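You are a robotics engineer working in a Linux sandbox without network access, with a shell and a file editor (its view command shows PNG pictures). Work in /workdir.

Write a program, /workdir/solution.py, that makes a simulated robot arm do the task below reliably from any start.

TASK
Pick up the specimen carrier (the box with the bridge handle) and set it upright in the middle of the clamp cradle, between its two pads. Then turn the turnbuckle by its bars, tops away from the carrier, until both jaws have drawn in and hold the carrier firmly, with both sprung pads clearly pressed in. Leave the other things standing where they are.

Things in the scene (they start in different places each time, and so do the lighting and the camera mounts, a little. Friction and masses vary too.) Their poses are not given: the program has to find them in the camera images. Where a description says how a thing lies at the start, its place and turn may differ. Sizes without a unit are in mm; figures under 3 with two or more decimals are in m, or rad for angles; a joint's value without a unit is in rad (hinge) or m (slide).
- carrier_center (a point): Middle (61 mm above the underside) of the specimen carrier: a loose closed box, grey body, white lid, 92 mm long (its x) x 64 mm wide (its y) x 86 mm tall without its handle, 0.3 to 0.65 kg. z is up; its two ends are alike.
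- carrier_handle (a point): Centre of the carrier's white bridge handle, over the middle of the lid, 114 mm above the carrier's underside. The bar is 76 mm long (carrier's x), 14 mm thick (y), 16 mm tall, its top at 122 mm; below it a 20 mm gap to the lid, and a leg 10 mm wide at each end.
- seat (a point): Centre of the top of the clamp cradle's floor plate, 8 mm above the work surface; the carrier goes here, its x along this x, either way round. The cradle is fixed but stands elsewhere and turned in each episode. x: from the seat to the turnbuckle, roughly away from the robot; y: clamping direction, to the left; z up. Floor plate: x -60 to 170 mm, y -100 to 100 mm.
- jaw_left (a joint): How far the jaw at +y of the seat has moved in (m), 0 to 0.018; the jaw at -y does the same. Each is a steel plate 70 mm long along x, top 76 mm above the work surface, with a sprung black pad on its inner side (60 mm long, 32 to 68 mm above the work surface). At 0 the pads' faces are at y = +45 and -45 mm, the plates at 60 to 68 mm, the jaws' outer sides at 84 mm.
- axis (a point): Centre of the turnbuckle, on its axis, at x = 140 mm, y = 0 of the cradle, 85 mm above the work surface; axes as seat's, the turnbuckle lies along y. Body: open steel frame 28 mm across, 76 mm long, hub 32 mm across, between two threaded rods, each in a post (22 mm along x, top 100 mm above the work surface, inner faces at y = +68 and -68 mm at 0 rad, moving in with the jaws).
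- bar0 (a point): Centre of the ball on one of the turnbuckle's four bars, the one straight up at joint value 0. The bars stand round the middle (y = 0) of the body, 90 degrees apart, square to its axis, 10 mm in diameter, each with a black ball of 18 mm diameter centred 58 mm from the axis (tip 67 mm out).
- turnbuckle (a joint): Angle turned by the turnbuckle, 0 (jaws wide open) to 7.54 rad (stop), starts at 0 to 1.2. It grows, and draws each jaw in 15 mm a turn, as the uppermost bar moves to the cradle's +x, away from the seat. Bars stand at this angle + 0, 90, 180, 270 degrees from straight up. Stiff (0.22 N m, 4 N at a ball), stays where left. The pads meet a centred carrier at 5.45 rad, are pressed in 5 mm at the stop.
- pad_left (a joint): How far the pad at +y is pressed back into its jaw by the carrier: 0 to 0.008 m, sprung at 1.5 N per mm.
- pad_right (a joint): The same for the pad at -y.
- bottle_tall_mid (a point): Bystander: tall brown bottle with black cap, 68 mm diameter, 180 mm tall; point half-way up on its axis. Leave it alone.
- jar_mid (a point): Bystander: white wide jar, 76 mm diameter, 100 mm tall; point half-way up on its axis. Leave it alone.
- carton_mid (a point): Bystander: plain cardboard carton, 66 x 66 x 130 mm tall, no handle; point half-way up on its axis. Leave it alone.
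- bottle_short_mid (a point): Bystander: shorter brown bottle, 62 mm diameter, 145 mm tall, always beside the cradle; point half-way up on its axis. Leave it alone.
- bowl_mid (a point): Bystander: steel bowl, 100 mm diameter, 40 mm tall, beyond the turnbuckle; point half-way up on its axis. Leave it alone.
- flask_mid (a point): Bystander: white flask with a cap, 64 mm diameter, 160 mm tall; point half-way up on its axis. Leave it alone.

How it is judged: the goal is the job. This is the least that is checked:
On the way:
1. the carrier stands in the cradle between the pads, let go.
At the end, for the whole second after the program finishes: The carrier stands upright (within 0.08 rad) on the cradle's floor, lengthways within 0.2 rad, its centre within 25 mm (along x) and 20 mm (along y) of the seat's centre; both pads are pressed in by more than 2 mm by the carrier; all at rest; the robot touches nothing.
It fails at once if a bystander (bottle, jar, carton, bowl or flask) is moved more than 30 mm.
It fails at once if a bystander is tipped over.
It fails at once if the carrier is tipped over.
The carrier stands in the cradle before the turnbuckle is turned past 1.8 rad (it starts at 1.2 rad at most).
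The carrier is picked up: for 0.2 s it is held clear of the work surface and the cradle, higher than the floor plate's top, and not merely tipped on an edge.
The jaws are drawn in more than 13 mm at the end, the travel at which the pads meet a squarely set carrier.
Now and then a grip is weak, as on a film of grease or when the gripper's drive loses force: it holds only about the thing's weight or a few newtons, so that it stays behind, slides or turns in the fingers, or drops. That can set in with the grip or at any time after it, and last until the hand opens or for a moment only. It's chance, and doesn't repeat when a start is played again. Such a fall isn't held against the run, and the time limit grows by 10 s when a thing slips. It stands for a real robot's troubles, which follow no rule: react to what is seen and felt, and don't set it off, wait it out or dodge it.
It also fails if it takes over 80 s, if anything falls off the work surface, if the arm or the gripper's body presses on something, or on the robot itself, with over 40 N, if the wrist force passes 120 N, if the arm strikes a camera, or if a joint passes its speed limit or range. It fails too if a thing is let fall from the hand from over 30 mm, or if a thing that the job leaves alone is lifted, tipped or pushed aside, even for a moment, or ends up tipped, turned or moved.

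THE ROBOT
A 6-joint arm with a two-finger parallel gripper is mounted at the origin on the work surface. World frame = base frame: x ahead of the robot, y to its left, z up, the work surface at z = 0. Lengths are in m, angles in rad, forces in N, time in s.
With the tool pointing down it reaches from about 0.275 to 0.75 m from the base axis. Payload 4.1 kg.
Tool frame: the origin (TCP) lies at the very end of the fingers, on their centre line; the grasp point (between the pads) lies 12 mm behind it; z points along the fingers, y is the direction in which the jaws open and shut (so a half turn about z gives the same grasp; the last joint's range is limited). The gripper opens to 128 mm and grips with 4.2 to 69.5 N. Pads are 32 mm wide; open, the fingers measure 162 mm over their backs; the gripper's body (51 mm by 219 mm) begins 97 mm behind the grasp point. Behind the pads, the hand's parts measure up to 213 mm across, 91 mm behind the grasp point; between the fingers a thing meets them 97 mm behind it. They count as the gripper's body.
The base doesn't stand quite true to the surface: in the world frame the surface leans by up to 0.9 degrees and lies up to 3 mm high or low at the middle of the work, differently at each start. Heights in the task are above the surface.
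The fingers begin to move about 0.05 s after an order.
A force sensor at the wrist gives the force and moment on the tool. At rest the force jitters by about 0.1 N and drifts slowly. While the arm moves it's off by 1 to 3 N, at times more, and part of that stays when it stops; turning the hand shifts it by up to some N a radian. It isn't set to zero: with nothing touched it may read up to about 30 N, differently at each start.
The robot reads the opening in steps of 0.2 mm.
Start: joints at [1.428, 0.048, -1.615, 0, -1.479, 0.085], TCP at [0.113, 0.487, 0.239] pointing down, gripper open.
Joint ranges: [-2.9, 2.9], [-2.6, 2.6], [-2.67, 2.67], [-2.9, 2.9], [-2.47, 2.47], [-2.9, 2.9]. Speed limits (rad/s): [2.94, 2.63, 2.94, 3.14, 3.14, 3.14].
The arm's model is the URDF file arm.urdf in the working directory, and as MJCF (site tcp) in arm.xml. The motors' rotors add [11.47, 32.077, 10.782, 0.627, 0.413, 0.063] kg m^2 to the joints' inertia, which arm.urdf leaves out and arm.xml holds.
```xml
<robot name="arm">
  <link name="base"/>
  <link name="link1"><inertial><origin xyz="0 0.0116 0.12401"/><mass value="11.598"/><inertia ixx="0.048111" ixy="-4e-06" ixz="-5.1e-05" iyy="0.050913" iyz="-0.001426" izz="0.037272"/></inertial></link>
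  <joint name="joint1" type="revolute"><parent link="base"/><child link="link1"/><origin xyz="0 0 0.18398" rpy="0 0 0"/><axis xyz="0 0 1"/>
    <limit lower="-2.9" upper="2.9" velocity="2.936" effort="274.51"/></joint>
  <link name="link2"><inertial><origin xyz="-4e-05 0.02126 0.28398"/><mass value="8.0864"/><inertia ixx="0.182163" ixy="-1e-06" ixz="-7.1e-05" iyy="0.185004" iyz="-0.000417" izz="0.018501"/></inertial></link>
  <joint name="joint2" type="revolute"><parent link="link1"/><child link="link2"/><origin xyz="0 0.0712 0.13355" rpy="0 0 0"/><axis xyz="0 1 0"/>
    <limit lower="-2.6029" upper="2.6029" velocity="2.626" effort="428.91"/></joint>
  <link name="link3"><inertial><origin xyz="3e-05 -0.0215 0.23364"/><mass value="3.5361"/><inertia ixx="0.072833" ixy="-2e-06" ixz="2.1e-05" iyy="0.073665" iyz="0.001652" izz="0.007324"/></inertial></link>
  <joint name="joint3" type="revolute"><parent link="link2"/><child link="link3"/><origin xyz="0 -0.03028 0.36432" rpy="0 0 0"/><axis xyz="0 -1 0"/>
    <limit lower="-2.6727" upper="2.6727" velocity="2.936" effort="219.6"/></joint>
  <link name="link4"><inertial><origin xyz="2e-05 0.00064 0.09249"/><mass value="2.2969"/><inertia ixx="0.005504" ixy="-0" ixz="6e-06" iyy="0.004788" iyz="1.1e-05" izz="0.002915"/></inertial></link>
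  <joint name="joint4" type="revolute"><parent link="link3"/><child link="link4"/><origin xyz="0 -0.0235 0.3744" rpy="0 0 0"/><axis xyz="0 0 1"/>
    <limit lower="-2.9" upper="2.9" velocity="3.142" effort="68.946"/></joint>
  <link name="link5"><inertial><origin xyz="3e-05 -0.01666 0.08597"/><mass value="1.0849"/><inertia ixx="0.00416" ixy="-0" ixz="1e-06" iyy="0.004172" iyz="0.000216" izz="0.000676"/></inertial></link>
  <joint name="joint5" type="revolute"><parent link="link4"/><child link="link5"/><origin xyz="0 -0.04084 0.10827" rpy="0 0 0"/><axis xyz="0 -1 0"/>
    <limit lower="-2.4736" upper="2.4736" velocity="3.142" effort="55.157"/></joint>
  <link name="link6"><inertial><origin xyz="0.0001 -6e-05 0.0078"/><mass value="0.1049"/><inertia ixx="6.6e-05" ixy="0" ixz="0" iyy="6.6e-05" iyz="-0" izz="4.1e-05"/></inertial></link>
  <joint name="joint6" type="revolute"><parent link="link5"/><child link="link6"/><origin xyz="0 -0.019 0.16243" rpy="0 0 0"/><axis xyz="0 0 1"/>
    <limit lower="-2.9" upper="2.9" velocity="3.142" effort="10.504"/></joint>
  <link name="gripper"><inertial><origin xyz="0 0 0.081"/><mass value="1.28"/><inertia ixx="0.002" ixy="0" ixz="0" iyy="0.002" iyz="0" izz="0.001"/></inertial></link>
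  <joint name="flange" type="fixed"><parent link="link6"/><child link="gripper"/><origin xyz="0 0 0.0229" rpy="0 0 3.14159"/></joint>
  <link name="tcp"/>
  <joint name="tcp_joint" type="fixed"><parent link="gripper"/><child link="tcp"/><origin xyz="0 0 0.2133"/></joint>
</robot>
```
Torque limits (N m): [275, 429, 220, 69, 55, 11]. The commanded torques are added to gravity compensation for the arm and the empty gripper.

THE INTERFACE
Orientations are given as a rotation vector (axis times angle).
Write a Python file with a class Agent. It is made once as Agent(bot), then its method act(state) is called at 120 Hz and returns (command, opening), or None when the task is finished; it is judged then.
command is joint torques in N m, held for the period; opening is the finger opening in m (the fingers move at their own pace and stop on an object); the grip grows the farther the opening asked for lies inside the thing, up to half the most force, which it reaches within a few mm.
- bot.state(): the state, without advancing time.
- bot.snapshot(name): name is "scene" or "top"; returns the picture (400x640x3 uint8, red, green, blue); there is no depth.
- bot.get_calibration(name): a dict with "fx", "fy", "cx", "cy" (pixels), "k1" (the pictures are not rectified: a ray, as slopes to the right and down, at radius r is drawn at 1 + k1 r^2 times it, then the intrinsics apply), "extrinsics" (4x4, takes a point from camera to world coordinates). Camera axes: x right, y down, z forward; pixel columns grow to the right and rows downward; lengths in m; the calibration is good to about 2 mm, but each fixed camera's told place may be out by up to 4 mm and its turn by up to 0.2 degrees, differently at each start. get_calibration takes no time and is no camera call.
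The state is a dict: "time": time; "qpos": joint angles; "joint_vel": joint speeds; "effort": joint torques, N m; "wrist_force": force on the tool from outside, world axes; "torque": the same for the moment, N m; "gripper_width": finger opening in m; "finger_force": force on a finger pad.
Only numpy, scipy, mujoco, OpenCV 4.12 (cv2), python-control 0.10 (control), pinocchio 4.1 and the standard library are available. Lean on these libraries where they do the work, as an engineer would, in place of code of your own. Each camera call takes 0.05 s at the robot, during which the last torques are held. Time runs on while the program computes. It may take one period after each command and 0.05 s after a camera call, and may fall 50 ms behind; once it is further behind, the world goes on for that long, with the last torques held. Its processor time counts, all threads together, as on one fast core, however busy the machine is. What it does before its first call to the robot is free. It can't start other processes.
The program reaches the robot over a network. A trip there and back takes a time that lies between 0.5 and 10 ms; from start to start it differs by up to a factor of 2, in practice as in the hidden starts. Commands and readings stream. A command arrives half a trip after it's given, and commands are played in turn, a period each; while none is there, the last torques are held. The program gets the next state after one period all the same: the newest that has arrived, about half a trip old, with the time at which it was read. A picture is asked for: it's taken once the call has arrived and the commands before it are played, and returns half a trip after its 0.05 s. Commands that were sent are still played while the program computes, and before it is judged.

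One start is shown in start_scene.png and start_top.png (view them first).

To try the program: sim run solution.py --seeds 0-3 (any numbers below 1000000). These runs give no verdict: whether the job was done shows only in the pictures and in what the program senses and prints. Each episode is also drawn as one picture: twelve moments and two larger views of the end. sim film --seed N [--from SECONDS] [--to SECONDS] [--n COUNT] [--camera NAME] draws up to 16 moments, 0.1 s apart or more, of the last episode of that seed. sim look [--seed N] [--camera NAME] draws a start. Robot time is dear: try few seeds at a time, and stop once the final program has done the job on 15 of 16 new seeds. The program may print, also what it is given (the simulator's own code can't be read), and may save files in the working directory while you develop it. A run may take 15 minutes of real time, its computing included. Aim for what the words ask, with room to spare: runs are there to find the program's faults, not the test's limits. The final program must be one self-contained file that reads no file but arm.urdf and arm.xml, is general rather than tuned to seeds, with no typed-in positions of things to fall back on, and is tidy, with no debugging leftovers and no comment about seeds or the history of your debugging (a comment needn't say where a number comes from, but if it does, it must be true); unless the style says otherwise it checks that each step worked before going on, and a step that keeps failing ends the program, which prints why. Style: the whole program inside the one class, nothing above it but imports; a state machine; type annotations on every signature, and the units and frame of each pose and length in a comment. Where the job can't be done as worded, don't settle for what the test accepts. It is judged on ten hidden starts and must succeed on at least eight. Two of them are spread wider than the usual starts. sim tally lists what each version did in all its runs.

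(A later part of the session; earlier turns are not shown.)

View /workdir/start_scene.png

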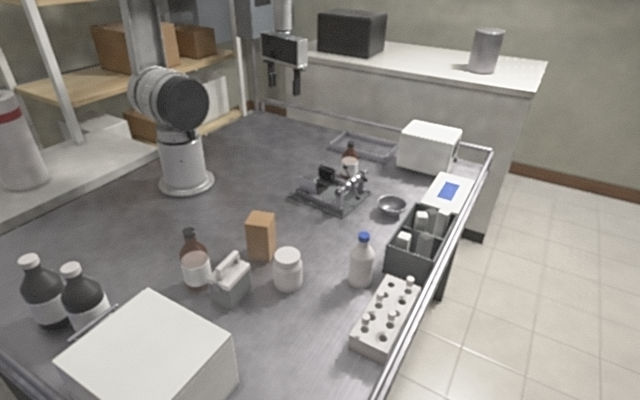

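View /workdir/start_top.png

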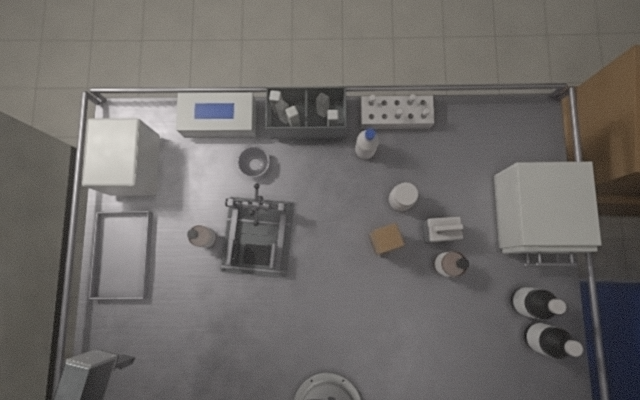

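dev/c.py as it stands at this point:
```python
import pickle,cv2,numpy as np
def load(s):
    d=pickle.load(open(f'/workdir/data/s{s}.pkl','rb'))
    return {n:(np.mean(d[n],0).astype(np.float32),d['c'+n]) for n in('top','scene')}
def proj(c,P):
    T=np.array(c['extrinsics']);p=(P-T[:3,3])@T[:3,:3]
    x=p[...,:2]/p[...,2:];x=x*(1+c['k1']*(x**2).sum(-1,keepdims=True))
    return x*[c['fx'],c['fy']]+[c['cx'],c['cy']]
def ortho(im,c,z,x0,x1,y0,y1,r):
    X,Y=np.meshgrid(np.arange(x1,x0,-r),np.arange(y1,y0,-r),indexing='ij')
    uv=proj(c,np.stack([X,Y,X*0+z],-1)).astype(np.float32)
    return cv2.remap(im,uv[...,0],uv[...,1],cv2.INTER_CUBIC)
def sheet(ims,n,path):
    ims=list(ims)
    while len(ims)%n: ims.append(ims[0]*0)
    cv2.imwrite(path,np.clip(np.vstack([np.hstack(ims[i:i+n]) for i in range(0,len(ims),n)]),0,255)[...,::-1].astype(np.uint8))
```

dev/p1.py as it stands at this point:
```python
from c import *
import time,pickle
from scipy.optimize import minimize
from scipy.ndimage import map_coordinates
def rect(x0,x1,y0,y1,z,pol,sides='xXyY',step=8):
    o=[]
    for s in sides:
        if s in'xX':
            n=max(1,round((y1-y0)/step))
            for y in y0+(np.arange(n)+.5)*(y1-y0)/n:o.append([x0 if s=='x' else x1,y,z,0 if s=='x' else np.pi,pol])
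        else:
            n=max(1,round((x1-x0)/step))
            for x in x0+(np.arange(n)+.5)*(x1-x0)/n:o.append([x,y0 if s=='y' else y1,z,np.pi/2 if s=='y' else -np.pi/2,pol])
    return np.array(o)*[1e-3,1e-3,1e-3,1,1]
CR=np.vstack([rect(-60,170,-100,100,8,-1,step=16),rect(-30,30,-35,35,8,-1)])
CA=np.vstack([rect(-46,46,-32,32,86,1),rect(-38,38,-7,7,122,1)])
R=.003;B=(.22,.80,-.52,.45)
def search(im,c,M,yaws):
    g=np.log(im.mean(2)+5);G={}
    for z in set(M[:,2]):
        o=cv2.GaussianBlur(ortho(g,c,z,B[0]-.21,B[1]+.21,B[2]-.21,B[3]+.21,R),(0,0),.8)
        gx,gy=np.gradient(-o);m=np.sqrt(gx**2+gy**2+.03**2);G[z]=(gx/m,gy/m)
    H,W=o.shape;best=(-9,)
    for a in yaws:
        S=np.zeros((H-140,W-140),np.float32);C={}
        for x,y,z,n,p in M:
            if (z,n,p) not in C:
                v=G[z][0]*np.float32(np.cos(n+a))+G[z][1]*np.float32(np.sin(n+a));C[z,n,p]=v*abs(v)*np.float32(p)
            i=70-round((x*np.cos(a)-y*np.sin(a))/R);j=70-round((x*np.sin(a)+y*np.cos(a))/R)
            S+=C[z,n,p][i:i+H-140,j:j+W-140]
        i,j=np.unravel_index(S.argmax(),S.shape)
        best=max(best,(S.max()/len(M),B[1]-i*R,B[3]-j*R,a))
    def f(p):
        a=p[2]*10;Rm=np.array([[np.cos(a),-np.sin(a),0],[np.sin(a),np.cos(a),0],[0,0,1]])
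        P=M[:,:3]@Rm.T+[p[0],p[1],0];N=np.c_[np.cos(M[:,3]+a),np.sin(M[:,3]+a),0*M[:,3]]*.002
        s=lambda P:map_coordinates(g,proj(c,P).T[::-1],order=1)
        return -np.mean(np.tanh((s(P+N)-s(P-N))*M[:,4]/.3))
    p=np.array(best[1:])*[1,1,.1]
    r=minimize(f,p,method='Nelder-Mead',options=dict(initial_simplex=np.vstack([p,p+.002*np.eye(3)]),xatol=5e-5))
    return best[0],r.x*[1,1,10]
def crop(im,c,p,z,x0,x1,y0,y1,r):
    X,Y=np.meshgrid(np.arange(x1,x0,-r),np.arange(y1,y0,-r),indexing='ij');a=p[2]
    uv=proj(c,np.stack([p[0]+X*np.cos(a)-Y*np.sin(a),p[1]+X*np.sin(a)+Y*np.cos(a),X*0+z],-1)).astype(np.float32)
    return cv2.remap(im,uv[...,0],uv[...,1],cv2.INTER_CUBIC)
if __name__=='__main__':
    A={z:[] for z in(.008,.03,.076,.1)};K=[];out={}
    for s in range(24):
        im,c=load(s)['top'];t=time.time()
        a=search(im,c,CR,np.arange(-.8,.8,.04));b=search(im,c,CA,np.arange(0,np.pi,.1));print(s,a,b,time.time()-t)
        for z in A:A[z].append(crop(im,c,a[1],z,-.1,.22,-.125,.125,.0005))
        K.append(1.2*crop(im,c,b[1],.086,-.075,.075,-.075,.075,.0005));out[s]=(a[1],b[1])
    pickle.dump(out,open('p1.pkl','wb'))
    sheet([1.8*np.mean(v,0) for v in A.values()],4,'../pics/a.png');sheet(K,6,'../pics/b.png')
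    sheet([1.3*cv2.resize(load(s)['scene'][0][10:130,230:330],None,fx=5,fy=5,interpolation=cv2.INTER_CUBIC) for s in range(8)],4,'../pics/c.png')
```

```bash
cd /workdir/dev; cat > head.txt <<'E'
from collections.abc import Callable, Generator
from typing import Any

import cv2
import mujoco
import numpy as np
from scipy import interpolate, ndimage, sparse
from scipy.sparse.csgraph import dijkstra


class Agent:
E
cat > vision.txt <<'E'
    # ------------------------------------------------------------------ edge models
    # A model is an array of edge samples in the thing's own frame, one per row: point (m),
    # unit tangent, normal of the face that must look at the camera, and polarity (+1 or -1:
    # seen from above, it is brighter or darker to the tangent's left; 0: either).

    @staticmethod
    def _polyline(corners: Any, facing: Any = (0, 0, 1), polarity: int = 0, step: float = 9) -> np.ndarray:
        """Edge samples along a chain of corners (mm, thing's frame), about step (mm) apart."""
        rows = []
        corners = np.asarray(corners, float)
        for a, b in zip(corners, corners[1:]):
            length = np.linalg.norm(b - a)
            count = max(1, round(length / step))
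            for share in (np.arange(count) + 0.5) / count:
                rows.append([*(a + share * (b - a)) / 1000, *(b - a) / length, *facing, polarity])
        return np.array(rows, np.float32)

    def _rectangle(self, x: tuple, y: tuple, z: float, polarity: int = 0, step: float = 9) -> np.ndarray:
        """A level rectangle over the ranges x and y at height z (mm, thing's frame)."""
        (x0, x1), (y0, y1) = sorted(x), sorted(y)
        corners = [(x0, y0, z), (x1, y0, z), (x1, y1, z), (x0, y1, z), (x0, y0, z)]
        return self._polyline(corners, polarity=polarity, step=step)

    def _box(self, half_x: float, half_y: float, height: float, seams: tuple = (0,)) -> np.ndarray:
        """An upright box with level lines on its sides at the heights seams (mm, thing's frame)."""
        parts = [self._rectangle((-half_x, half_x), (-half_y, half_y), height, step=7)]
        corners = np.array([(1, 1), (-1, 1), (-1, -1), (1, -1), (1, 1)]) * (half_x, half_y)
        for a, b in zip(corners, corners[1:]):
            facing = (*(a + b) / np.linalg.norm(a + b), 0)
            parts += [self._polyline([(*a, z), (*b, z)], facing, step=16) for z in seams]
            parts += [self._polyline([(*c, 0), (*c, height)], facing, step=35) for c in (a, b)]
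        return np.vstack(parts)

    def _ring(self, radius: float, z: float, polarity: int = 0, span: float = np.pi) -> np.ndarray:
        """A level arc (mm, thing's frame) reaching span (rad) to either side of +x."""
        angles = np.linspace(-span, span, max(9, round(radius * span / 4.5)))
        corners = np.c_[radius * np.cos(angles), radius * np.sin(angles), np.full(len(angles), z)]
        return self._polyline(corners, polarity=polarity, step=20)

    def _vessel(self, profile: list, rims: list) -> np.ndarray:
        """A round thing seen from its +x. profile: (radius, z); rims: (radius, z, polarity); mm."""
        parts = [self._polyline([(0, side * r, z) for r, z in profile], step=14) for side in (1, -1)]
        parts.append(self._ring(*profile[0], span=np.pi / 2))
        return np.vstack(parts + [self._ring(*rim) for rim in rims])

    def _carrier_model(self) -> np.ndarray:
        """The carrier, origin in the middle of its underside."""
        return np.vstack([self._box(46, 32, 86, seams=(0, 72)), self._rectangle((-38, 38), (-7, 7), 122, 1)])

    def _cradle_model(self) -> np.ndarray:
        """The open cradle in the cradle frame: floor plate, dark mat, tops of jaw plates and posts."""
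        parts = [self._rectangle((-60, 170), (-100, 100), 8, -1, 14), self._rectangle((-30, 30), (-35, 35), 8, -1)]
        for side in (1, -1):
            parts.append(self._rectangle((-35, 35), (side * 58.5, side * 66.5), 76, 1))
            parts.append(self._rectangle((129, 151), (side * 66.5, side * 82.5), 100, 1))
        return np.vstack(parts)

    def _bars_model(self, angle: float, eye: np.ndarray) -> np.ndarray:
        """Outlines of bars and balls at the turnbuckle angle (rad), seen from eye (m, cradle frame)."""
        axis = self.AXIS * 1000  # mm, cradle frame
        sight = (eye - self.AXIS) / np.linalg.norm(eye - self.AXIS)
        around = np.linspace(0, 2 * np.pi, 13)[:, None]
        parts = []
        for bar in angle + np.arange(4) * np.pi / 2:
            along = np.array([np.sin(bar), 0, np.cos(bar)])
            across = np.cross(sight, along) / np.linalg.norm(np.cross(sight, along))
            ball = axis + 58 * along + 9 * (np.cos(around) * across + np.sin(around) * np.cross(sight, across))
            parts.append(self._polyline(ball, polarity=-1))
            parts += [self._polyline([axis + r * along + side * across for r in (20, 48)]) for side in (5, -5)]
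        return np.vstack(parts)

    def _bystander_models(self) -> list[tuple[str, np.ndarray, float, float, int]]:
        """Per bystander: name, model, radius (m), height (m), tint of its top (+1 orange, -1 blue)."""
        return [
            ("carton", self._box(33, 33, 130), 0.033, 0.130, 1),
            ("flask", self._vessel([(32, 0), (32, 105), (14, 138)], [(15, 156, 0)]), 0.032, 0.160, -1),
            ("tall bottle", self._vessel([(34, 0), (34, 110), (13, 150), (13, 178)], [(34, 88, 0), (13, 176, -1)]),
             0.034, 0.180, 0),
            ("short bottle", self._vessel([(31, 0), (31, 88), (12, 120), (12, 143)], [(31, 71, 0), (12, 142, -1)]),
             0.031, 0.145, 0),
            ("jar", self._vessel([(38, 0), (38, 76)], [(33, 100, 0)]), 0.038, 0.100, 0),
            ("bowl", self._ring(49, 40), 0.050, 0.040, 0),
        ]

    # ------------------------------------------------------------------ vision

    def _photograph(self) -> None:
        """Takes pictures with both cameras and keeps their rectified brightness and tint gradients."""
        for name in ("top", "scene"):
            cal = self.bot.get_calibration(name)
            picture = np.mean([self.bot.snapshot(name) for _ in range(3)], axis=0, dtype=np.float32)
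            intrinsics = np.array([[cal["fx"], 0, cal["cx"]], [0, cal["fy"], cal["cy"]], [0, 0, 1]])
            picture = np.log(cv2.undistort(picture, intrinsics, np.array([cal["k1"], 0, 0, 0])) + 20)
            tint = cv2.GaussianBlur(picture[..., 0] - picture[..., 2], (0, 0), 0.8)
            gradient = np.dstack([cv2.Scharr(layer, cv2.CV_32F, dx, 1 - dx, scale=1 / 32)
                                  for layer in (picture.mean(axis=2), tint) for dx in (1, 0)])
            extrinsics = np.asarray(cal["extrinsics"])
            self.views[name] = {
                "gradient": gradient / np.sqrt((gradient ** 2).sum(axis=2, keepdims=True) + self.FAINT_EDGE ** 2),
                "strength": gradient / np.sqrt((gradient ** 2).sum(axis=2, keepdims=True) + self.STRONG_EDGE ** 2),
                "tint": tint - np.median(tint),
                "projection": (intrinsics @ np.linalg.inv(extrinsics)[:3]).astype(np.float32),
                "eye": extrinsics[:3, 3].astype(np.float32),  # m, world
            }

    def _match(self, camera: str, model: np.ndarray, poses: np.ndarray, is_round: bool = False,
               fine: bool = False) -> np.ndarray:
        """How well (at most 1) the picture's edges agree with the model at each pose (world).

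        The plain score rates the edges' direction, which tells things apart; the fine one rates
        their strength, which peaks more sharply. A round thing's model is turned to the camera.
        """
        if len(poses) > 1024:
            return np.concatenate([self._match(camera, model, poses[i:i + 1024], is_round, fine)
                                   for i in range(0, len(poses), 1024)])
        view = self.views[camera]
        poses = poses.astype(np.float32)
        sight = view["eye"] - poses[:, :3]
        yaw = np.arctan2(sight[:, 1:2], sight[:, :1]) if is_round else poses[:, 3:]
        cos, sin = np.cos(yaw), np.sin(yaw)

        def turned_dot(vectors: np.ndarray, x: Any, y: Any, z: Any) -> np.ndarray:
            return (x * cos + y * sin) * vectors[:, 0] + (y * cos - x * sin) * vectors[:, 1] + z * vectors[:, 2]

        u, v, w = (turned_dot(model[:, :3], *row[:3]) + (poses[:, :3] @ row[:3] + row[3])[:, None]
                   for row in view["projection"])
        du, dv, dw = (turned_dot(model[:, 3:6], *row[:3]) for row in view["projection"])
        u, v = u / w, v / w
        du, dv = du - u * dw, dv - v * dw
        length = np.sqrt(du * du + dv * dv) + 1e-6
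        du, dv = du / length, dv / length
        sight /= np.linalg.norm(sight, axis=1, keepdims=True)
        weight = np.clip(3 * turned_dot(model[:, 6:9], *sight.T[..., None]), 0, 1) * length
        gradient = cv2.remap(view["strength" if fine else "gradient"], u, v, cv2.INTER_LINEAR)
        across = gradient[..., 0] * dv - gradient[..., 1] * du
        power = across ** 2 + (gradient[..., 2] * dv - gradient[..., 3] * du) ** 2
        power *= across * model[:, 9] >= 0
        fit = np.sqrt(power) if fine else power - (gradient[..., 0] * du + gradient[..., 1] * dv) ** 2
        return (fit * weight).sum(axis=1) / weight.sum(axis=1)

    @staticmethod
    def _pose_grid(xs: Any, ys: Any, yaws: Any) -> np.ndarray:
        """All poses at z = 0 that combine the given x, y (m) and yaw (rad)."""
        return np.stack(np.meshgrid(xs, ys, [0.0], yaws), axis=-1).reshape(-1, 4)

    def _refine(self, camera: str, model: np.ndarray, pose: np.ndarray, steps: tuple, is_round: bool = False,
                fine: bool = False) -> np.ndarray:
        """The best pose (world) near the given one, by a pattern search with the given steps (m)."""
        pattern = self._pose_grid((0, -1, 1), (0, -1, 1), (0,) if is_round else (0, -8, 8, -20, 20))
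        for step in steps:
            trials = pose + step * pattern
            pose = trials[self._match(camera, model, trials, is_round, fine).argmax()]
        return pose

    def _find(self, model: np.ndarray, poses: np.ndarray, is_round: bool = False) -> tuple[np.ndarray, float]:
        """The pose (world) at or near one of the given ones that both cameras bear out best, and its score."""
        poses = poses[np.argsort(-self._match("top", model[::4], poses, is_round))[:8000]]
        rough = 0.6 * self._match("top", model, poses, is_round) + 0.4 * self._match("scene", model, poses, is_round)
        best, best_score = poses[0], -np.inf
        for _ in range(8):
            guess = poses[rough.argmax()]
            rough[(np.abs(poses - guess) < (0.012, 0.012, 1, 0.4)).all(axis=1)] = -np.inf
            top = self._refine("top", model, guess, (0.002, 0.002, 0.001), is_round)
            scene = self._refine("scene", model, top, (0.005, 0.003, 0.002), is_round)
            score = (0.6 * self._match("top", model, top[None], is_round)[0]
                     + 0.4 * self._match("scene", model, scene[None], is_round)[0])
            if score > best_score:
                best, best_score = top, float(score)
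        steps = (0.001, 0.0005, 0.0005, 0.0003, 0.0002)  # m
        return self._refine("top", model, best, steps, is_round, fine=True), best_score

    def _free_poses(self, yaws: Any, reach: float) -> np.ndarray:
        """Poses (world) ahead of the robot within reach (m) that no thing found so far takes up."""
        spots = self._pose_grid(np.arange(0.15, reach, 0.005), np.arange(-0.6, 0.6, 0.005), [0.0])
        radius = np.hypot(spots[:, 0], spots[:, 1])
        free = (radius > 0.27) & (radius < reach)
        if self.cradle is not None:
            local = self._to_cradle(spots)
            free &= (np.abs(local[:, 0] - 0.055) > 0.135) | (np.abs(local[:, 1]) > 0.12)
        for _, pose, size, _ in self.bystanders:
            free &= np.linalg.norm(spots[:, :2] - pose[:2], axis=1) > size + 0.025
        return (spots[free, None] + np.outer(yaws, (0, 0, 0, 1))).reshape(-1, 4)

    def _find_bystanders(self) -> None:
        """Lists the bystanders that are seen clearly and notes whether that is all of them."""
        view = self.views["top"]
        models = self._bystander_models()
        for name, model, radius, height, tint in models:
            is_round = name != "carton"
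            poses = self._free_poses([0.0] if is_round else np.arange(0, np.pi / 2, 0.16), 0.88)
            if tint:
                u, v, w = view["projection"] @ (poses * (1, 1, 0, 0) + (0, 0, height, 1)).T
                poses = poses[np.argsort(-tint * ndimage.map_coordinates(view["tint"], [v / w, u / w], order=0))]
                poses = poses[:len(poses) // 30]
            pose, score = self._find(model, poses, is_round)
            self.dbg.append((name, model, pose, score))  # DBG
            if score > self.MIN_SCORE:
                self.bystanders.append((name, pose, radius, height))
        self.all_seen = len(self.bystanders) == len(models)

    def _find_angle(self, low: float, high: float) -> float:
        """The turnbuckle angle between low and high (rad) that best fits the bars in the pictures."""
        angles = np.arange(low, high, 0.035)
        scores = np.zeros(len(angles))
        for camera, weight, slack in (("top", 0.6, 0.001), ("scene", 0.4, 0.009)):  # slack: m
            eye = self._to_cradle(np.append(self.views[camera]["eye"], 0))[:3]
            shifts = np.linspace(-slack, slack, 9)
            poses = self.cradle + self._pose_grid(shifts, shifts, [0.0])
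            scores += [weight * self._match(camera, self._bars_model(a, eye), poses).max() for a in angles]
        self.dbga = (angles, scores)  # DBG
        return float(angles[scores.argmax()])

    def _to_cradle(self, poses: np.ndarray) -> np.ndarray:
        """World poses expressed in the cradle frame."""
        return self._turned(poses - self.cradle, -self.cradle[3])

    def _to_world(self, poses: Any) -> np.ndarray:
        """Cradle frame poses expressed in the world."""
        return self._turned(np.asarray(poses), self.cradle[3]) + self.cradle

    @staticmethod
    def _turned(poses: np.ndarray, angle: float) -> np.ndarray:
        """A copy whose x and y are turned about z by angle (rad)."""
        result = np.array(poses, float)
        result[..., 0] = np.cos(angle) * poses[..., 0] - np.sin(angle) * poses[..., 1]
        result[..., 1] = np.sin(angle) * poses[..., 0] + np.cos(angle) * poses[..., 1]
        return result
E
cat > tv.py <<'E'
import os;os.environ['OPENBLAS_NUM_THREADS']='1'
from c import *
import time,itertools,sys,matplotlib.pyplot as P
exec(open('head.txt').read()+'    AXIS=np.array([.14,0,.085]);FAINT_EDGE=.02;STRONG_EDGE=.15;MIN_SCORE=.2\n'+open('vision.txt').read())
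class Bot:
    def __init__(s,k):s.d=pickle.load(open(f'../data/s{k}.pkl','rb'));s.i=0
    def get_calibration(s,n):return s.d['c'+n]
    def snapshot(s,n):s.i+=1;return s.d[n][s.i%len(s.d[n])]
def one(s):
    a=Agent();a.bot=Bot(s);a.views={};a.cradle=None;a.bystanders=[];a.dbg=[];T=[time.time()]
    a._photograph()
    a.cradle,sc=a._find(a._cradle_model(),a._free_poses(np.arange(-.9,.9,.07),.65));a.dbg.append(('cradle',a._cradle_model(),a.cradle,sc));T+=[time.time()]
    a._find_bystanders();T+=[time.time()]
    G=a._free_poses(np.arange(0,np.pi,np.pi/20),.8)
    p,sc=a._find(a._carrier_model(),G);a.dbg.append(('carrier',a._carrier_model(),p,sc));T+=[time.time()]
    th=a._find_angle(-.15,1.38);T+=[time.time()]
    s2=a._find(a._carrier_model(),G[np.linalg.norm(G[:,:2]-p[:2],axis=1)>.02])[1]
    print(s,' '.join('%s %.2f'%(d[0][:6],d[3]) for d in a.dbg),'2nd %.2f th %.2f'%(s2,th),np.diff(T).round(1))
    o=[];z=[]
    for n,(u0,v0,w,h) in(('top',(150,100,380,210)),('scene',(100,125,380,210))):
        im,c=load(s)[n];I=cv2.resize(im[v0:v0+h,u0:u0+w]*1.2,None,fx=1.3,fy=1.3);eye=a.views[n]['eye']
        for nm,m,p,_ in a.dbg:
            y=p[3] if nm in('cradle','carton','carrier') else np.arctan2(*(eye-p[:3])[1::-1])
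            for u,v in (proj(c,a._turned(m[:,:3],y)+p[:3])-(u0,v0)+.5)*1.3:cv2.circle(I,(int(u),int(v)),0,(255,0,0) if nm!='carrier' else (0,255,0))
        o.append(I)
        u0,v0=proj(c,a._to_world([.14,0,.085,0])[:3]).astype(int)-30
        I=cv2.resize(im[v0:v0+60,u0:u0+60]*1.4,None,fx=4,fy=4,interpolation=cv2.INTER_CUBIC)
        for b in th+np.arange(4)*np.pi/2:
            u,v=(proj(c,a._to_world([.14+.058*np.sin(b),0,.085+.058*np.cos(b),0])[:3])-(u0,v0)+.5)*4;cv2.circle(I,(int(u),int(v)),2,(255,0,0),-1)
        z.append(I)
    return o,z,a.dbga
from multiprocessing import Pool
R=Pool(4).map(one,range(24))
sheet([r[0][0] for r in R],4,'../pics/a.png');sheet([r[0][1] for r in R],4,'../pics/b.png');sheet([i for r in R for i in r[1]],8,'../pics/c.png')
f,ax=P.subplots(6,4,figsize=(14,10))
for r,x in zip(R,ax.flat):x.plot(*r[2])
P.tight_layout();P.savefig('../pics/d.png')
E
python tv.py | sort -n
```

View /workdir/pics/a.png

View /workdir/pics/c.png

View /workdir/pics/d.png

```text
0 cradle 0.57 carton 0.74 flask 0.71 tall b 0.56 short  0.56 jar 0.84 bowl 0.60 carrie 0.67 2nd 0.39 th 0.38 [1.1 0.8 1.  0.2]
1 cradle 0.63 carton 0.75 flask 0.69 tall b 0.73 short  0.64 jar 0.79 bowl 0.62 carrie 0.69 2nd 0.44 th 0.38 [1.5 0.6 1.  0.1]
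2 cradle 0.52 carton 0.75 flask 0.74 tall b 0.64 short  0.56 jar 0.85 bowl 0.72 carrie 0.77 2nd 0.39 th 0.73 [1.6 0.6 0.8 0.2]
3 cradle 0.53 carton 0.83 flask 0.65 tall b 0.59 short  0.58 jar 0.76 bowl 0.68 carrie 0.65 2nd 0.37 th 0.10 [1.4 0.5 1.  0.2]
4 cradle 0.53 carton 0.77 flask 0.81 tall b 0.59 short  0.61 jar 0.77 bowl 0.62 carrie 0.74 2nd 0.55 th 0.90 [1.5 0.6 1.1 0.2]
5 cradle 0.59 carton 0.70 flask 0.70 tall b 0.58 short  0.65 jar 0.81 bowl 0.68 carrie 0.70 2nd 0.32 th 0.27 [1.1 0.7 1.1 0.2]
6 cradle 0.50 carton 0.79 flask 0.74 tall b 0.62 short  0.61 jar 0.69 bowl 0.51 carrie 0.74 2nd 0.38 th 0.38 [1.1 0.5 0.8 0.2]
7 cradle 0.50 carton 0.78 flask 0.71 tall b 0.62 short  0.53 jar 0.86 bowl 0.68 carrie 0.70 2nd 0.44 th 1.04 [1.1 0.7 0.8 0.1]
8 cradle 0.50 carton 0.85 flask 0.70 tall b 0.67 short  0.58 jar 0.82 bowl 0.56 carrie 0.69 2nd 0.44 th 1.08 [1.  0.5 0.9 0.2]
9 cradle 0.61 carton 0.78 flask 0.75 tall b 0.71 short  0.60 jar 0.75 bowl 0.64 carrie 0.67 2nd 0.44 th 0.17 [1.4 0.7 1.1 0.2]
10 cradle 0.58 carton 0.76 flask 0.76 tall b 0.57 short  0.66 jar 0.88 bowl 0.67 carrie 0.70 2nd 0.40 th 0.97 [1.2 0.5 0.7 0.1]
11 cradle 0.52 carton 0.84 flask 0.73 tall b 0.65 short  0.67 jar 0.72 bowl 0.61 carrie 0.70 2nd 0.37 th 0.20 [1.2 0.6 0.8 0.1]
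12 cradle 0.56 carton 0.85 flask 0.77 tall b 0.68 short  0.60 jar 0.76 bowl 0.61 carrie 0.62 2nd 0.41 th 0.41 [1.4 0.7 0.8 0.1]
13 cradle 0.62 carton 0.74 flask 0.77 tall b 0.60 short  0.59 jar 0.75 bowl 0.82 carrie 0.72 2nd 0.47 th 0.55 [1.5 0.8 1.1 0.2]
14 cradle 0.52 carton 0.81 flask 0.74 tall b 0.62 short  0.64 jar 0.70 bowl 0.63 carrie 0.74 2nd 0.46 th 0.20 [1.2 0.5 1.1 0.2]
15 cradle 0.55 carton 0.82 flask 0.74 tall b 0.67 short  0.56 jar 0.61 bowl 0.75 carrie 0.58 2nd 0.43 th 0.52 [1.5 0.6 1.  0.1]
16 cradle 0.46 carton 0.75 flask 0.76 tall b 0.55 short  0.61 jar 0.77 bowl 0.74 carrie 0.66 2nd 0.53 th 0.41 [1.3 0.7 0.9 0.2]
17 cradle 0.61 carton 0.75 flask 0.75 tall b 0.59 short  0.60 jar 0.88 bowl 0.72 carrie 0.63 2nd 0.38 th 0.66 [1.1 0.5 0.8 0.2]
18 cradle 0.37 carton 0.81 flask 0.82 tall b 0.58 short  0.59 jar 0.78 bowl 0.58 carrie 0.77 2nd 0.50 th 1.15 [1.4 0.8 0.8 0.2]
19 cradle 0.58 carton 0.81 flask 0.62 tall b 0.62 short  0.62 jar 0.82 bowl 0.60 carrie 0.74 2nd 0.52 th 0.34 [1.1 0.6 0.9 0.2]
20 cradle 0.57 carton 0.80 flask 0.74 tall b 0.60 short  0.63 jar 0.83 bowl 0.59 carrie 0.78 2nd 0.52 th 0.48 [1.2 0.6 0.9 0.2]
21 cradle 0.48 carton 0.81 flask 0.64 tall b 0.55 short  0.55 jar 0.83 bowl 0.80 carrie 0.78 2nd 0.45 th 0.24 [1.1 0.6 1.1 0.2]
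22 cradle 0.52 carton 0.77 flask 0.66 tall b 0.65 short  0.62 jar 0.78 bowl 0.72 carrie 0.68 2nd 0.47 th 0.59 [1.5 0.8 1.1 0.2]
23 cradle 0.50 carton 0.81 flask 0.71 tall b 0.61 short  0.65 jar 0.84 bowl 0.78 carrie 0.65 2nd 0.44 th 0.73 [1.2 0.5 0.7 0.1]
```

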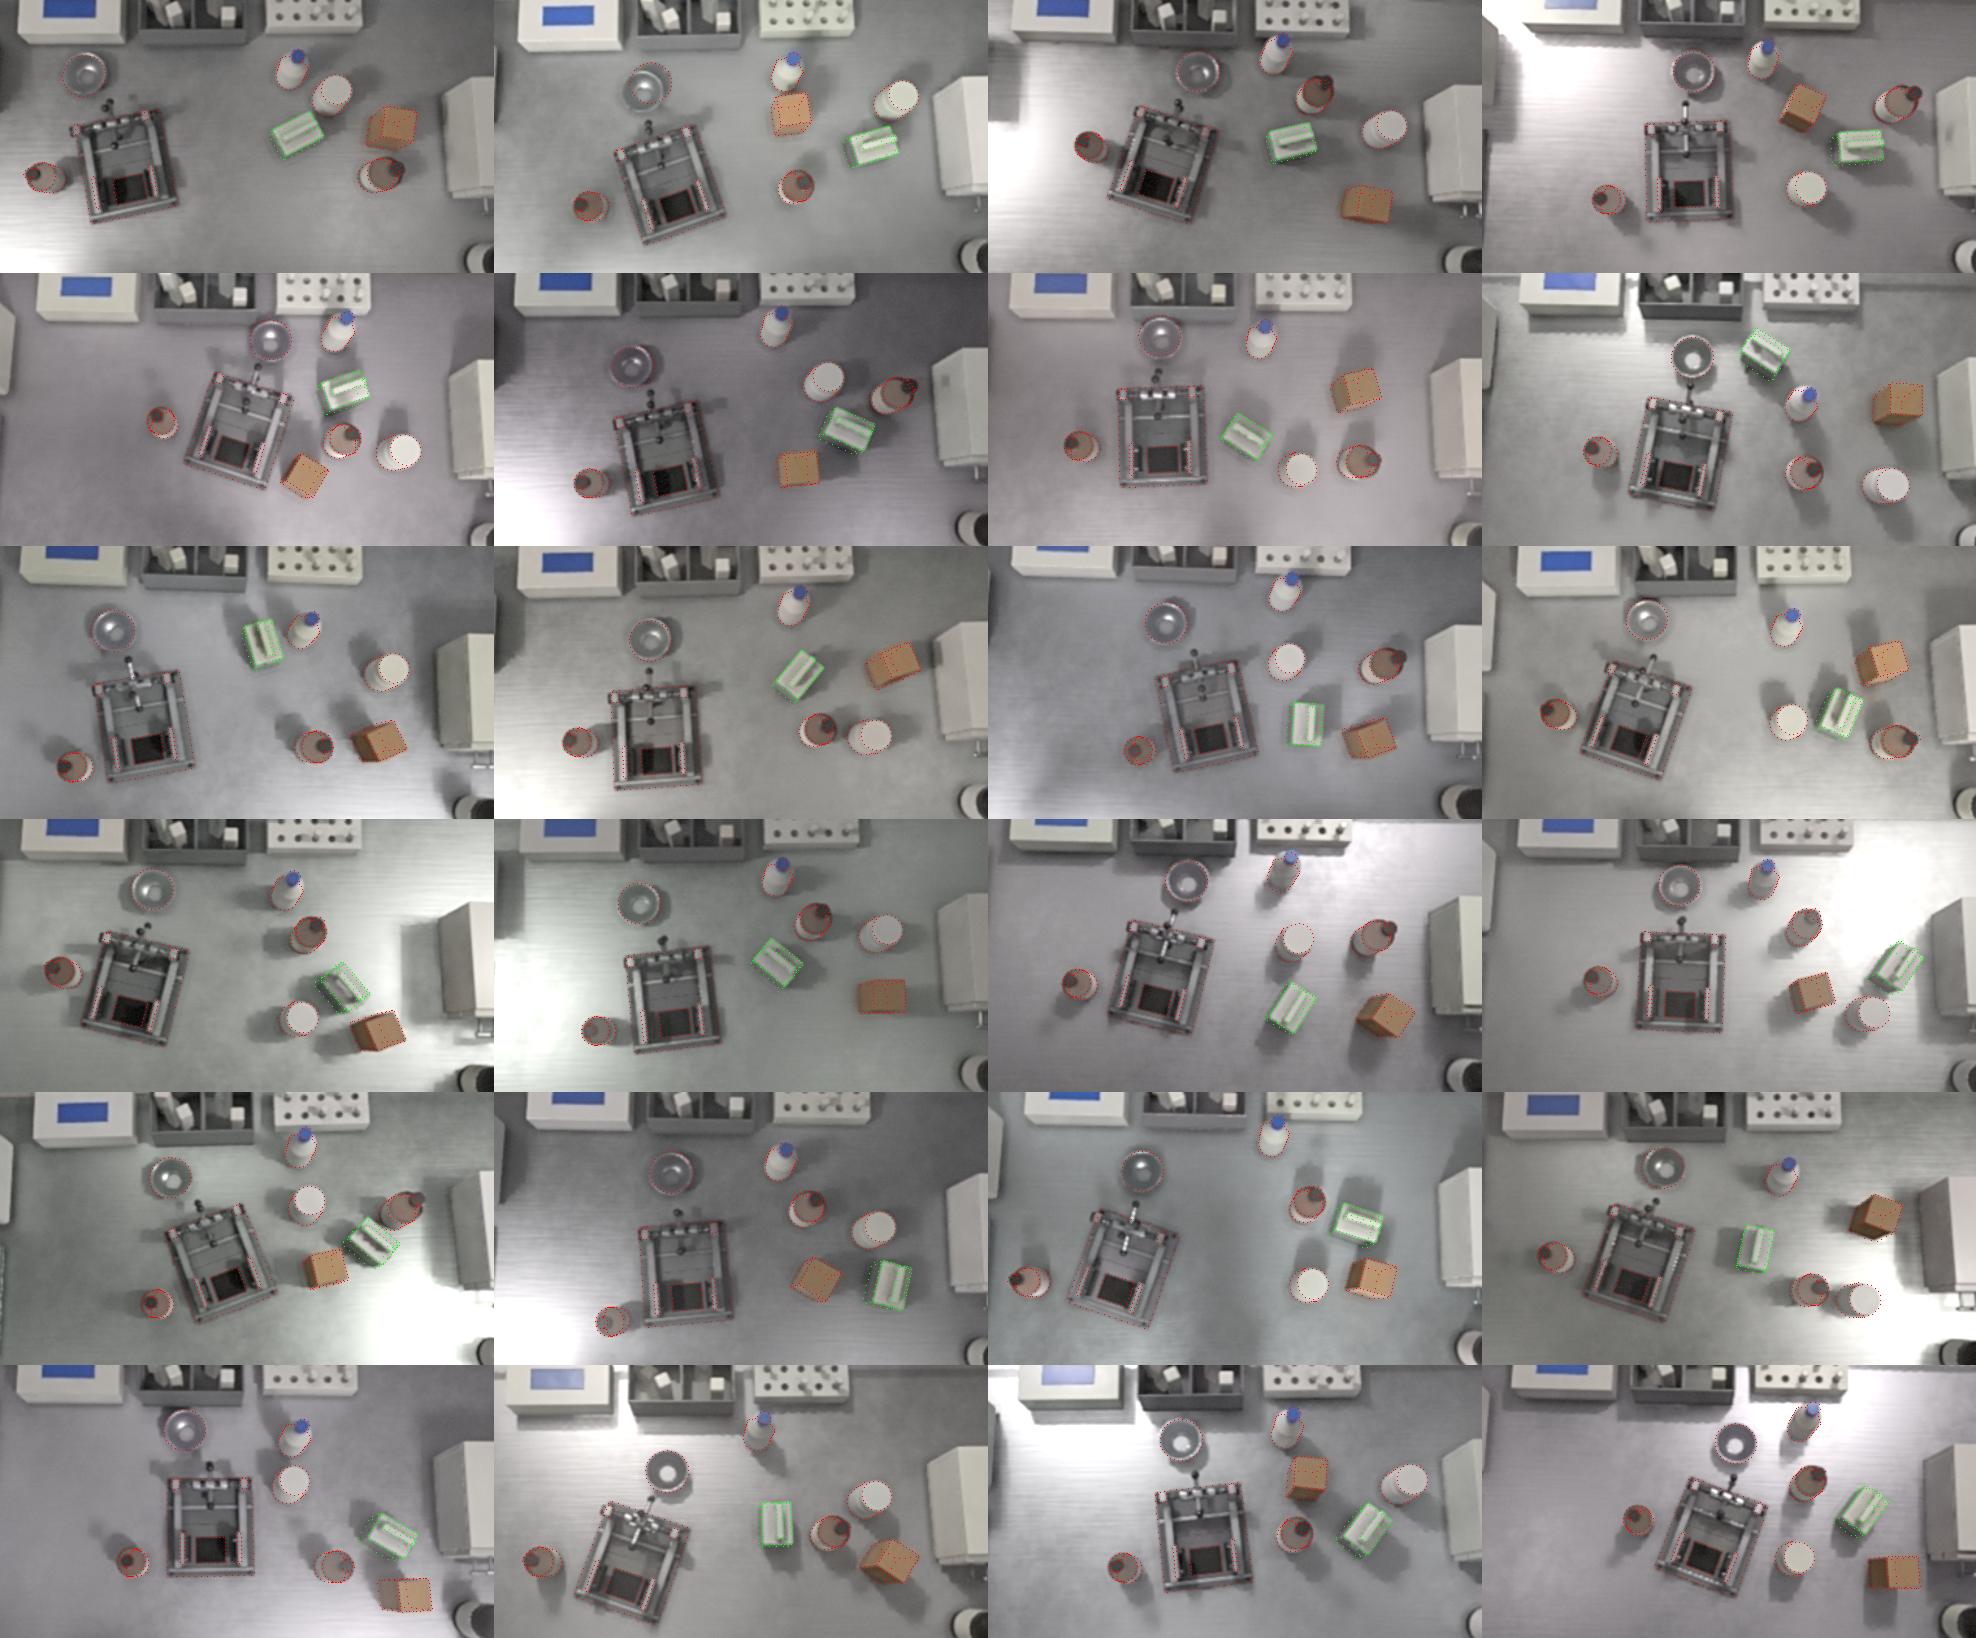

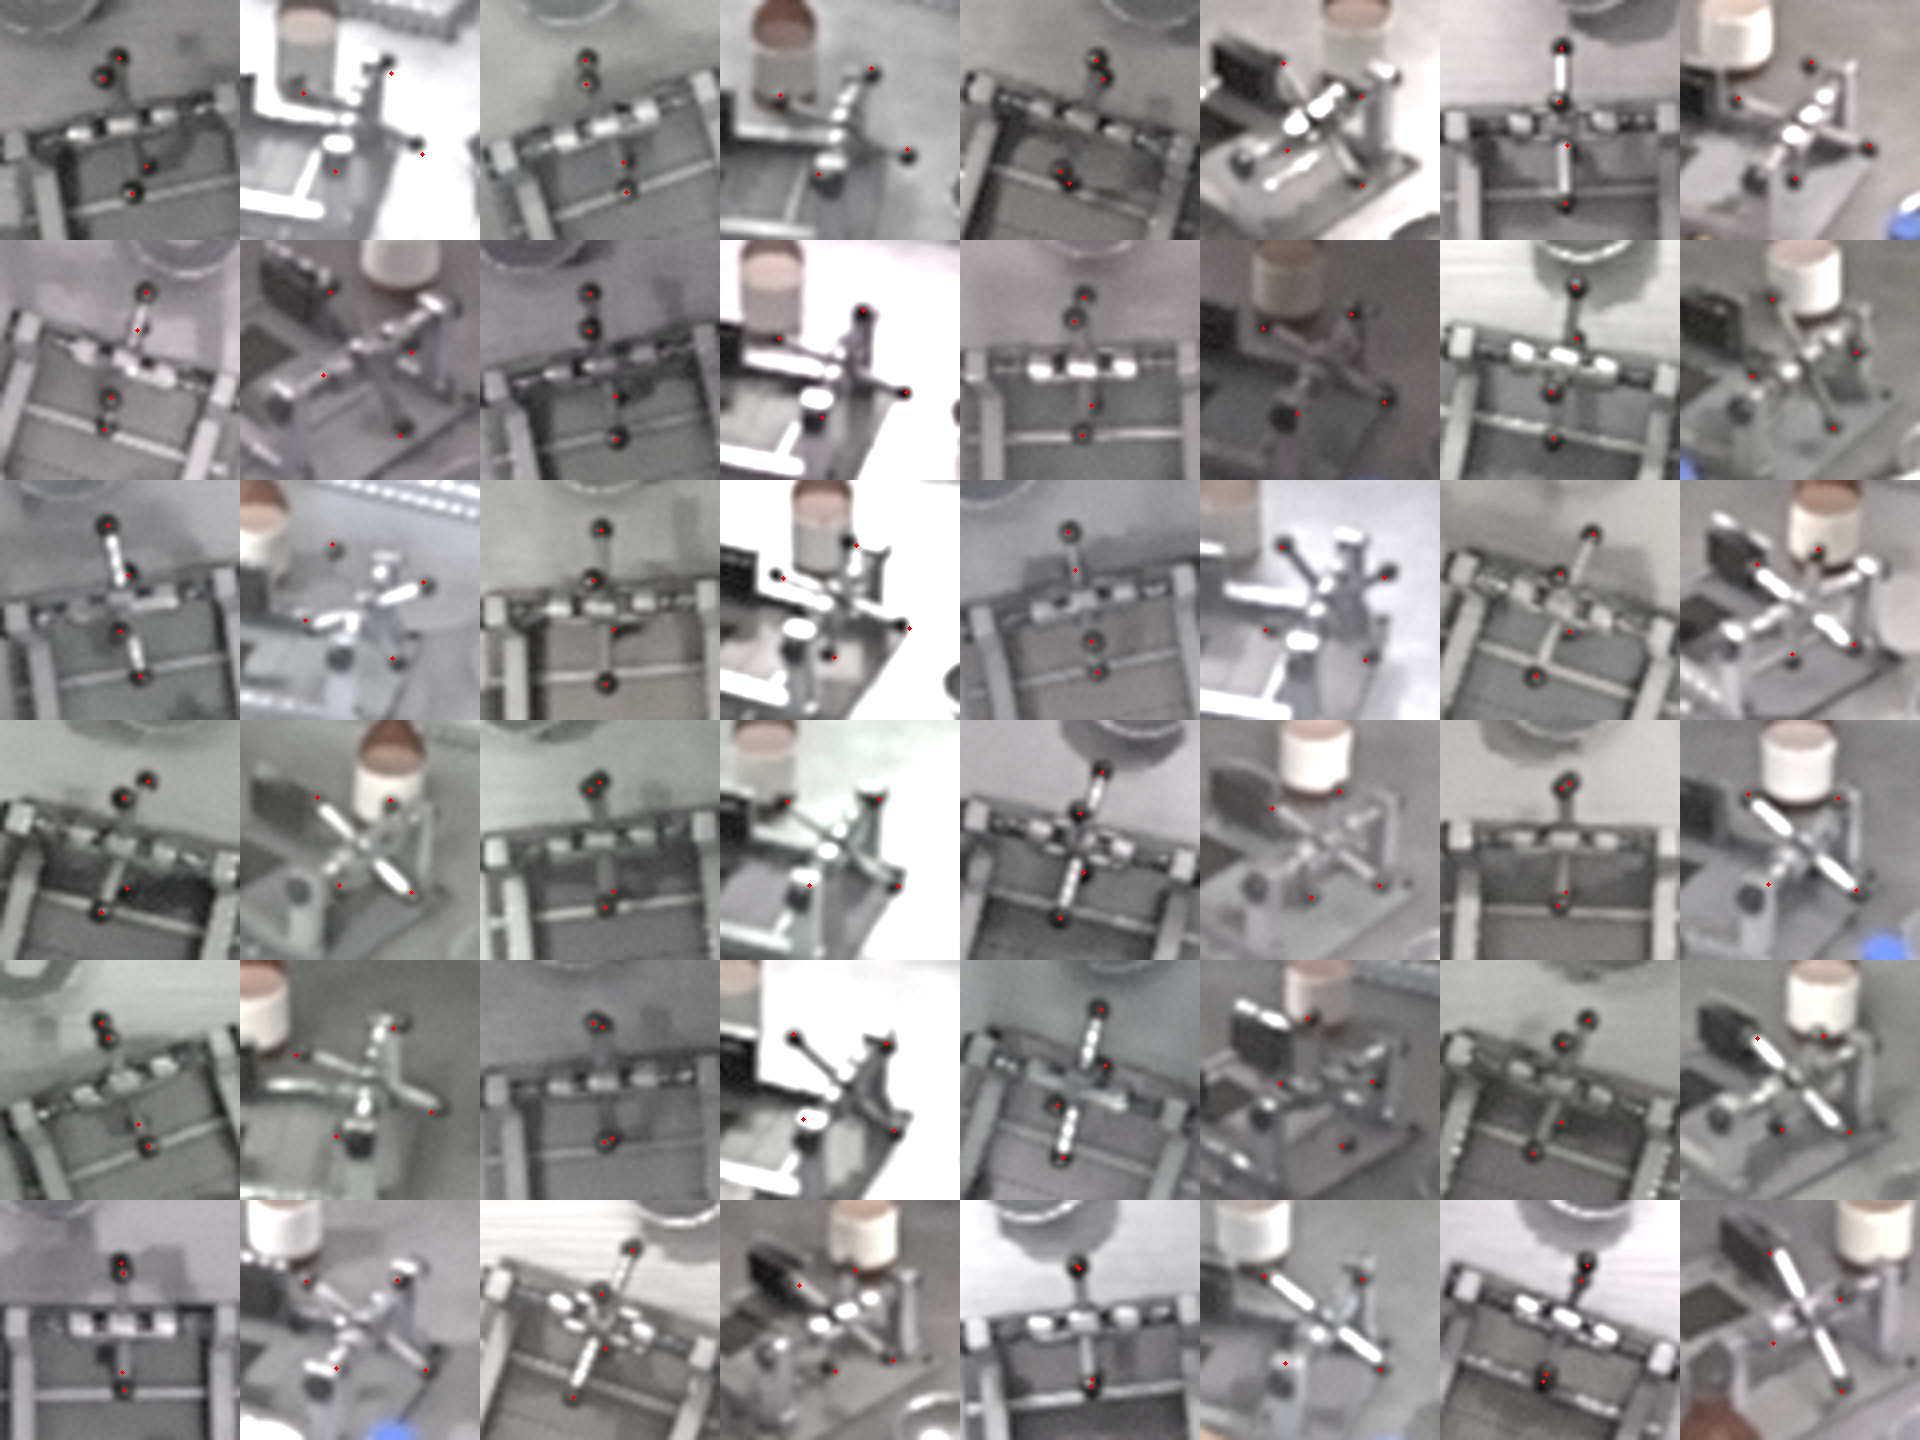

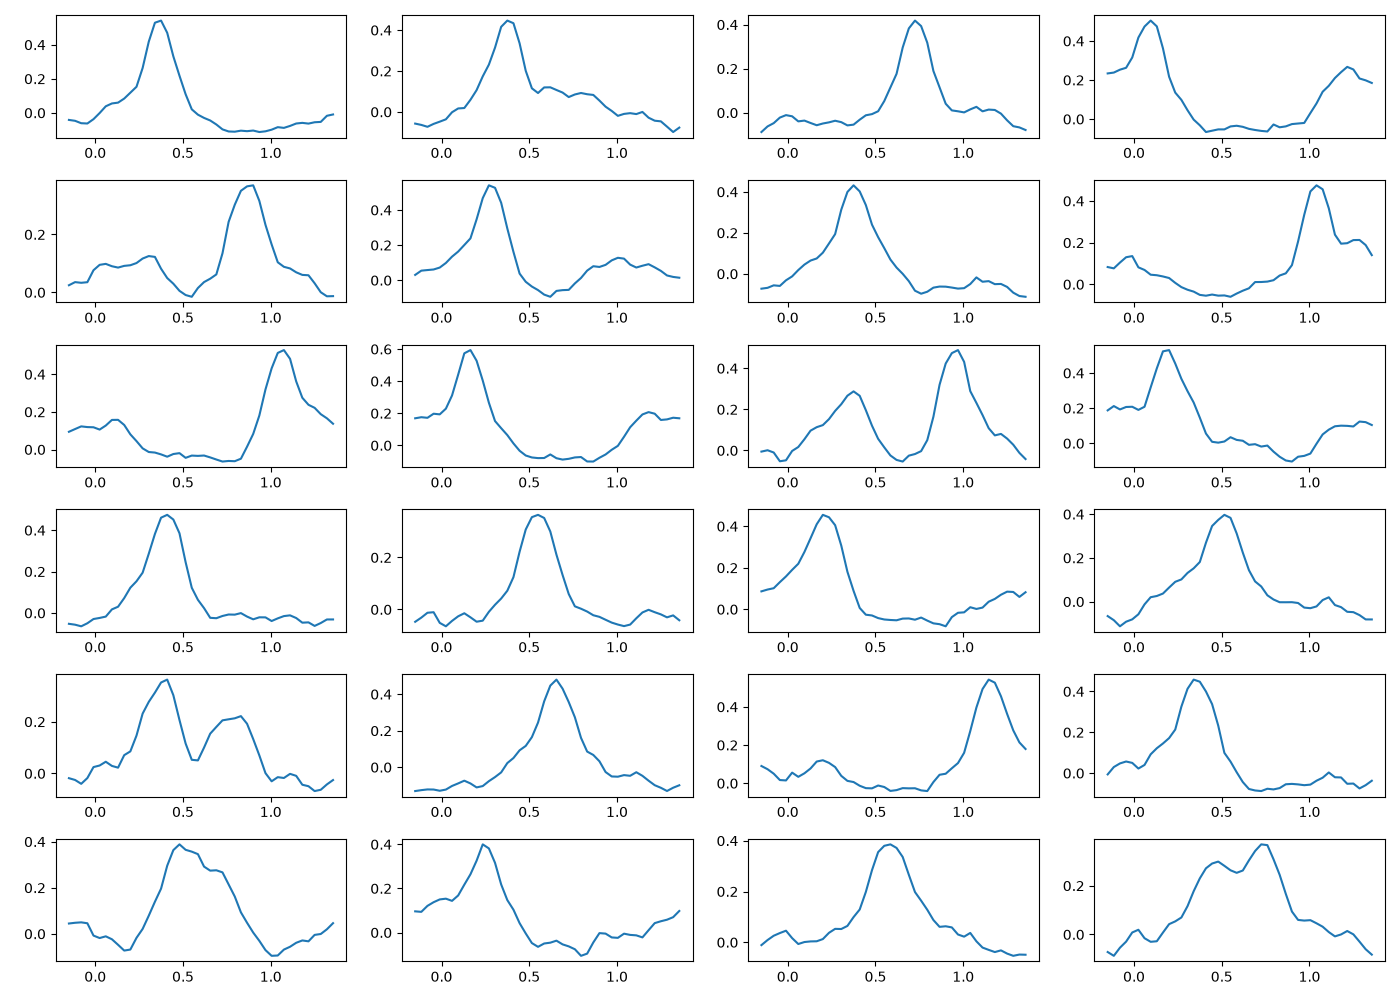

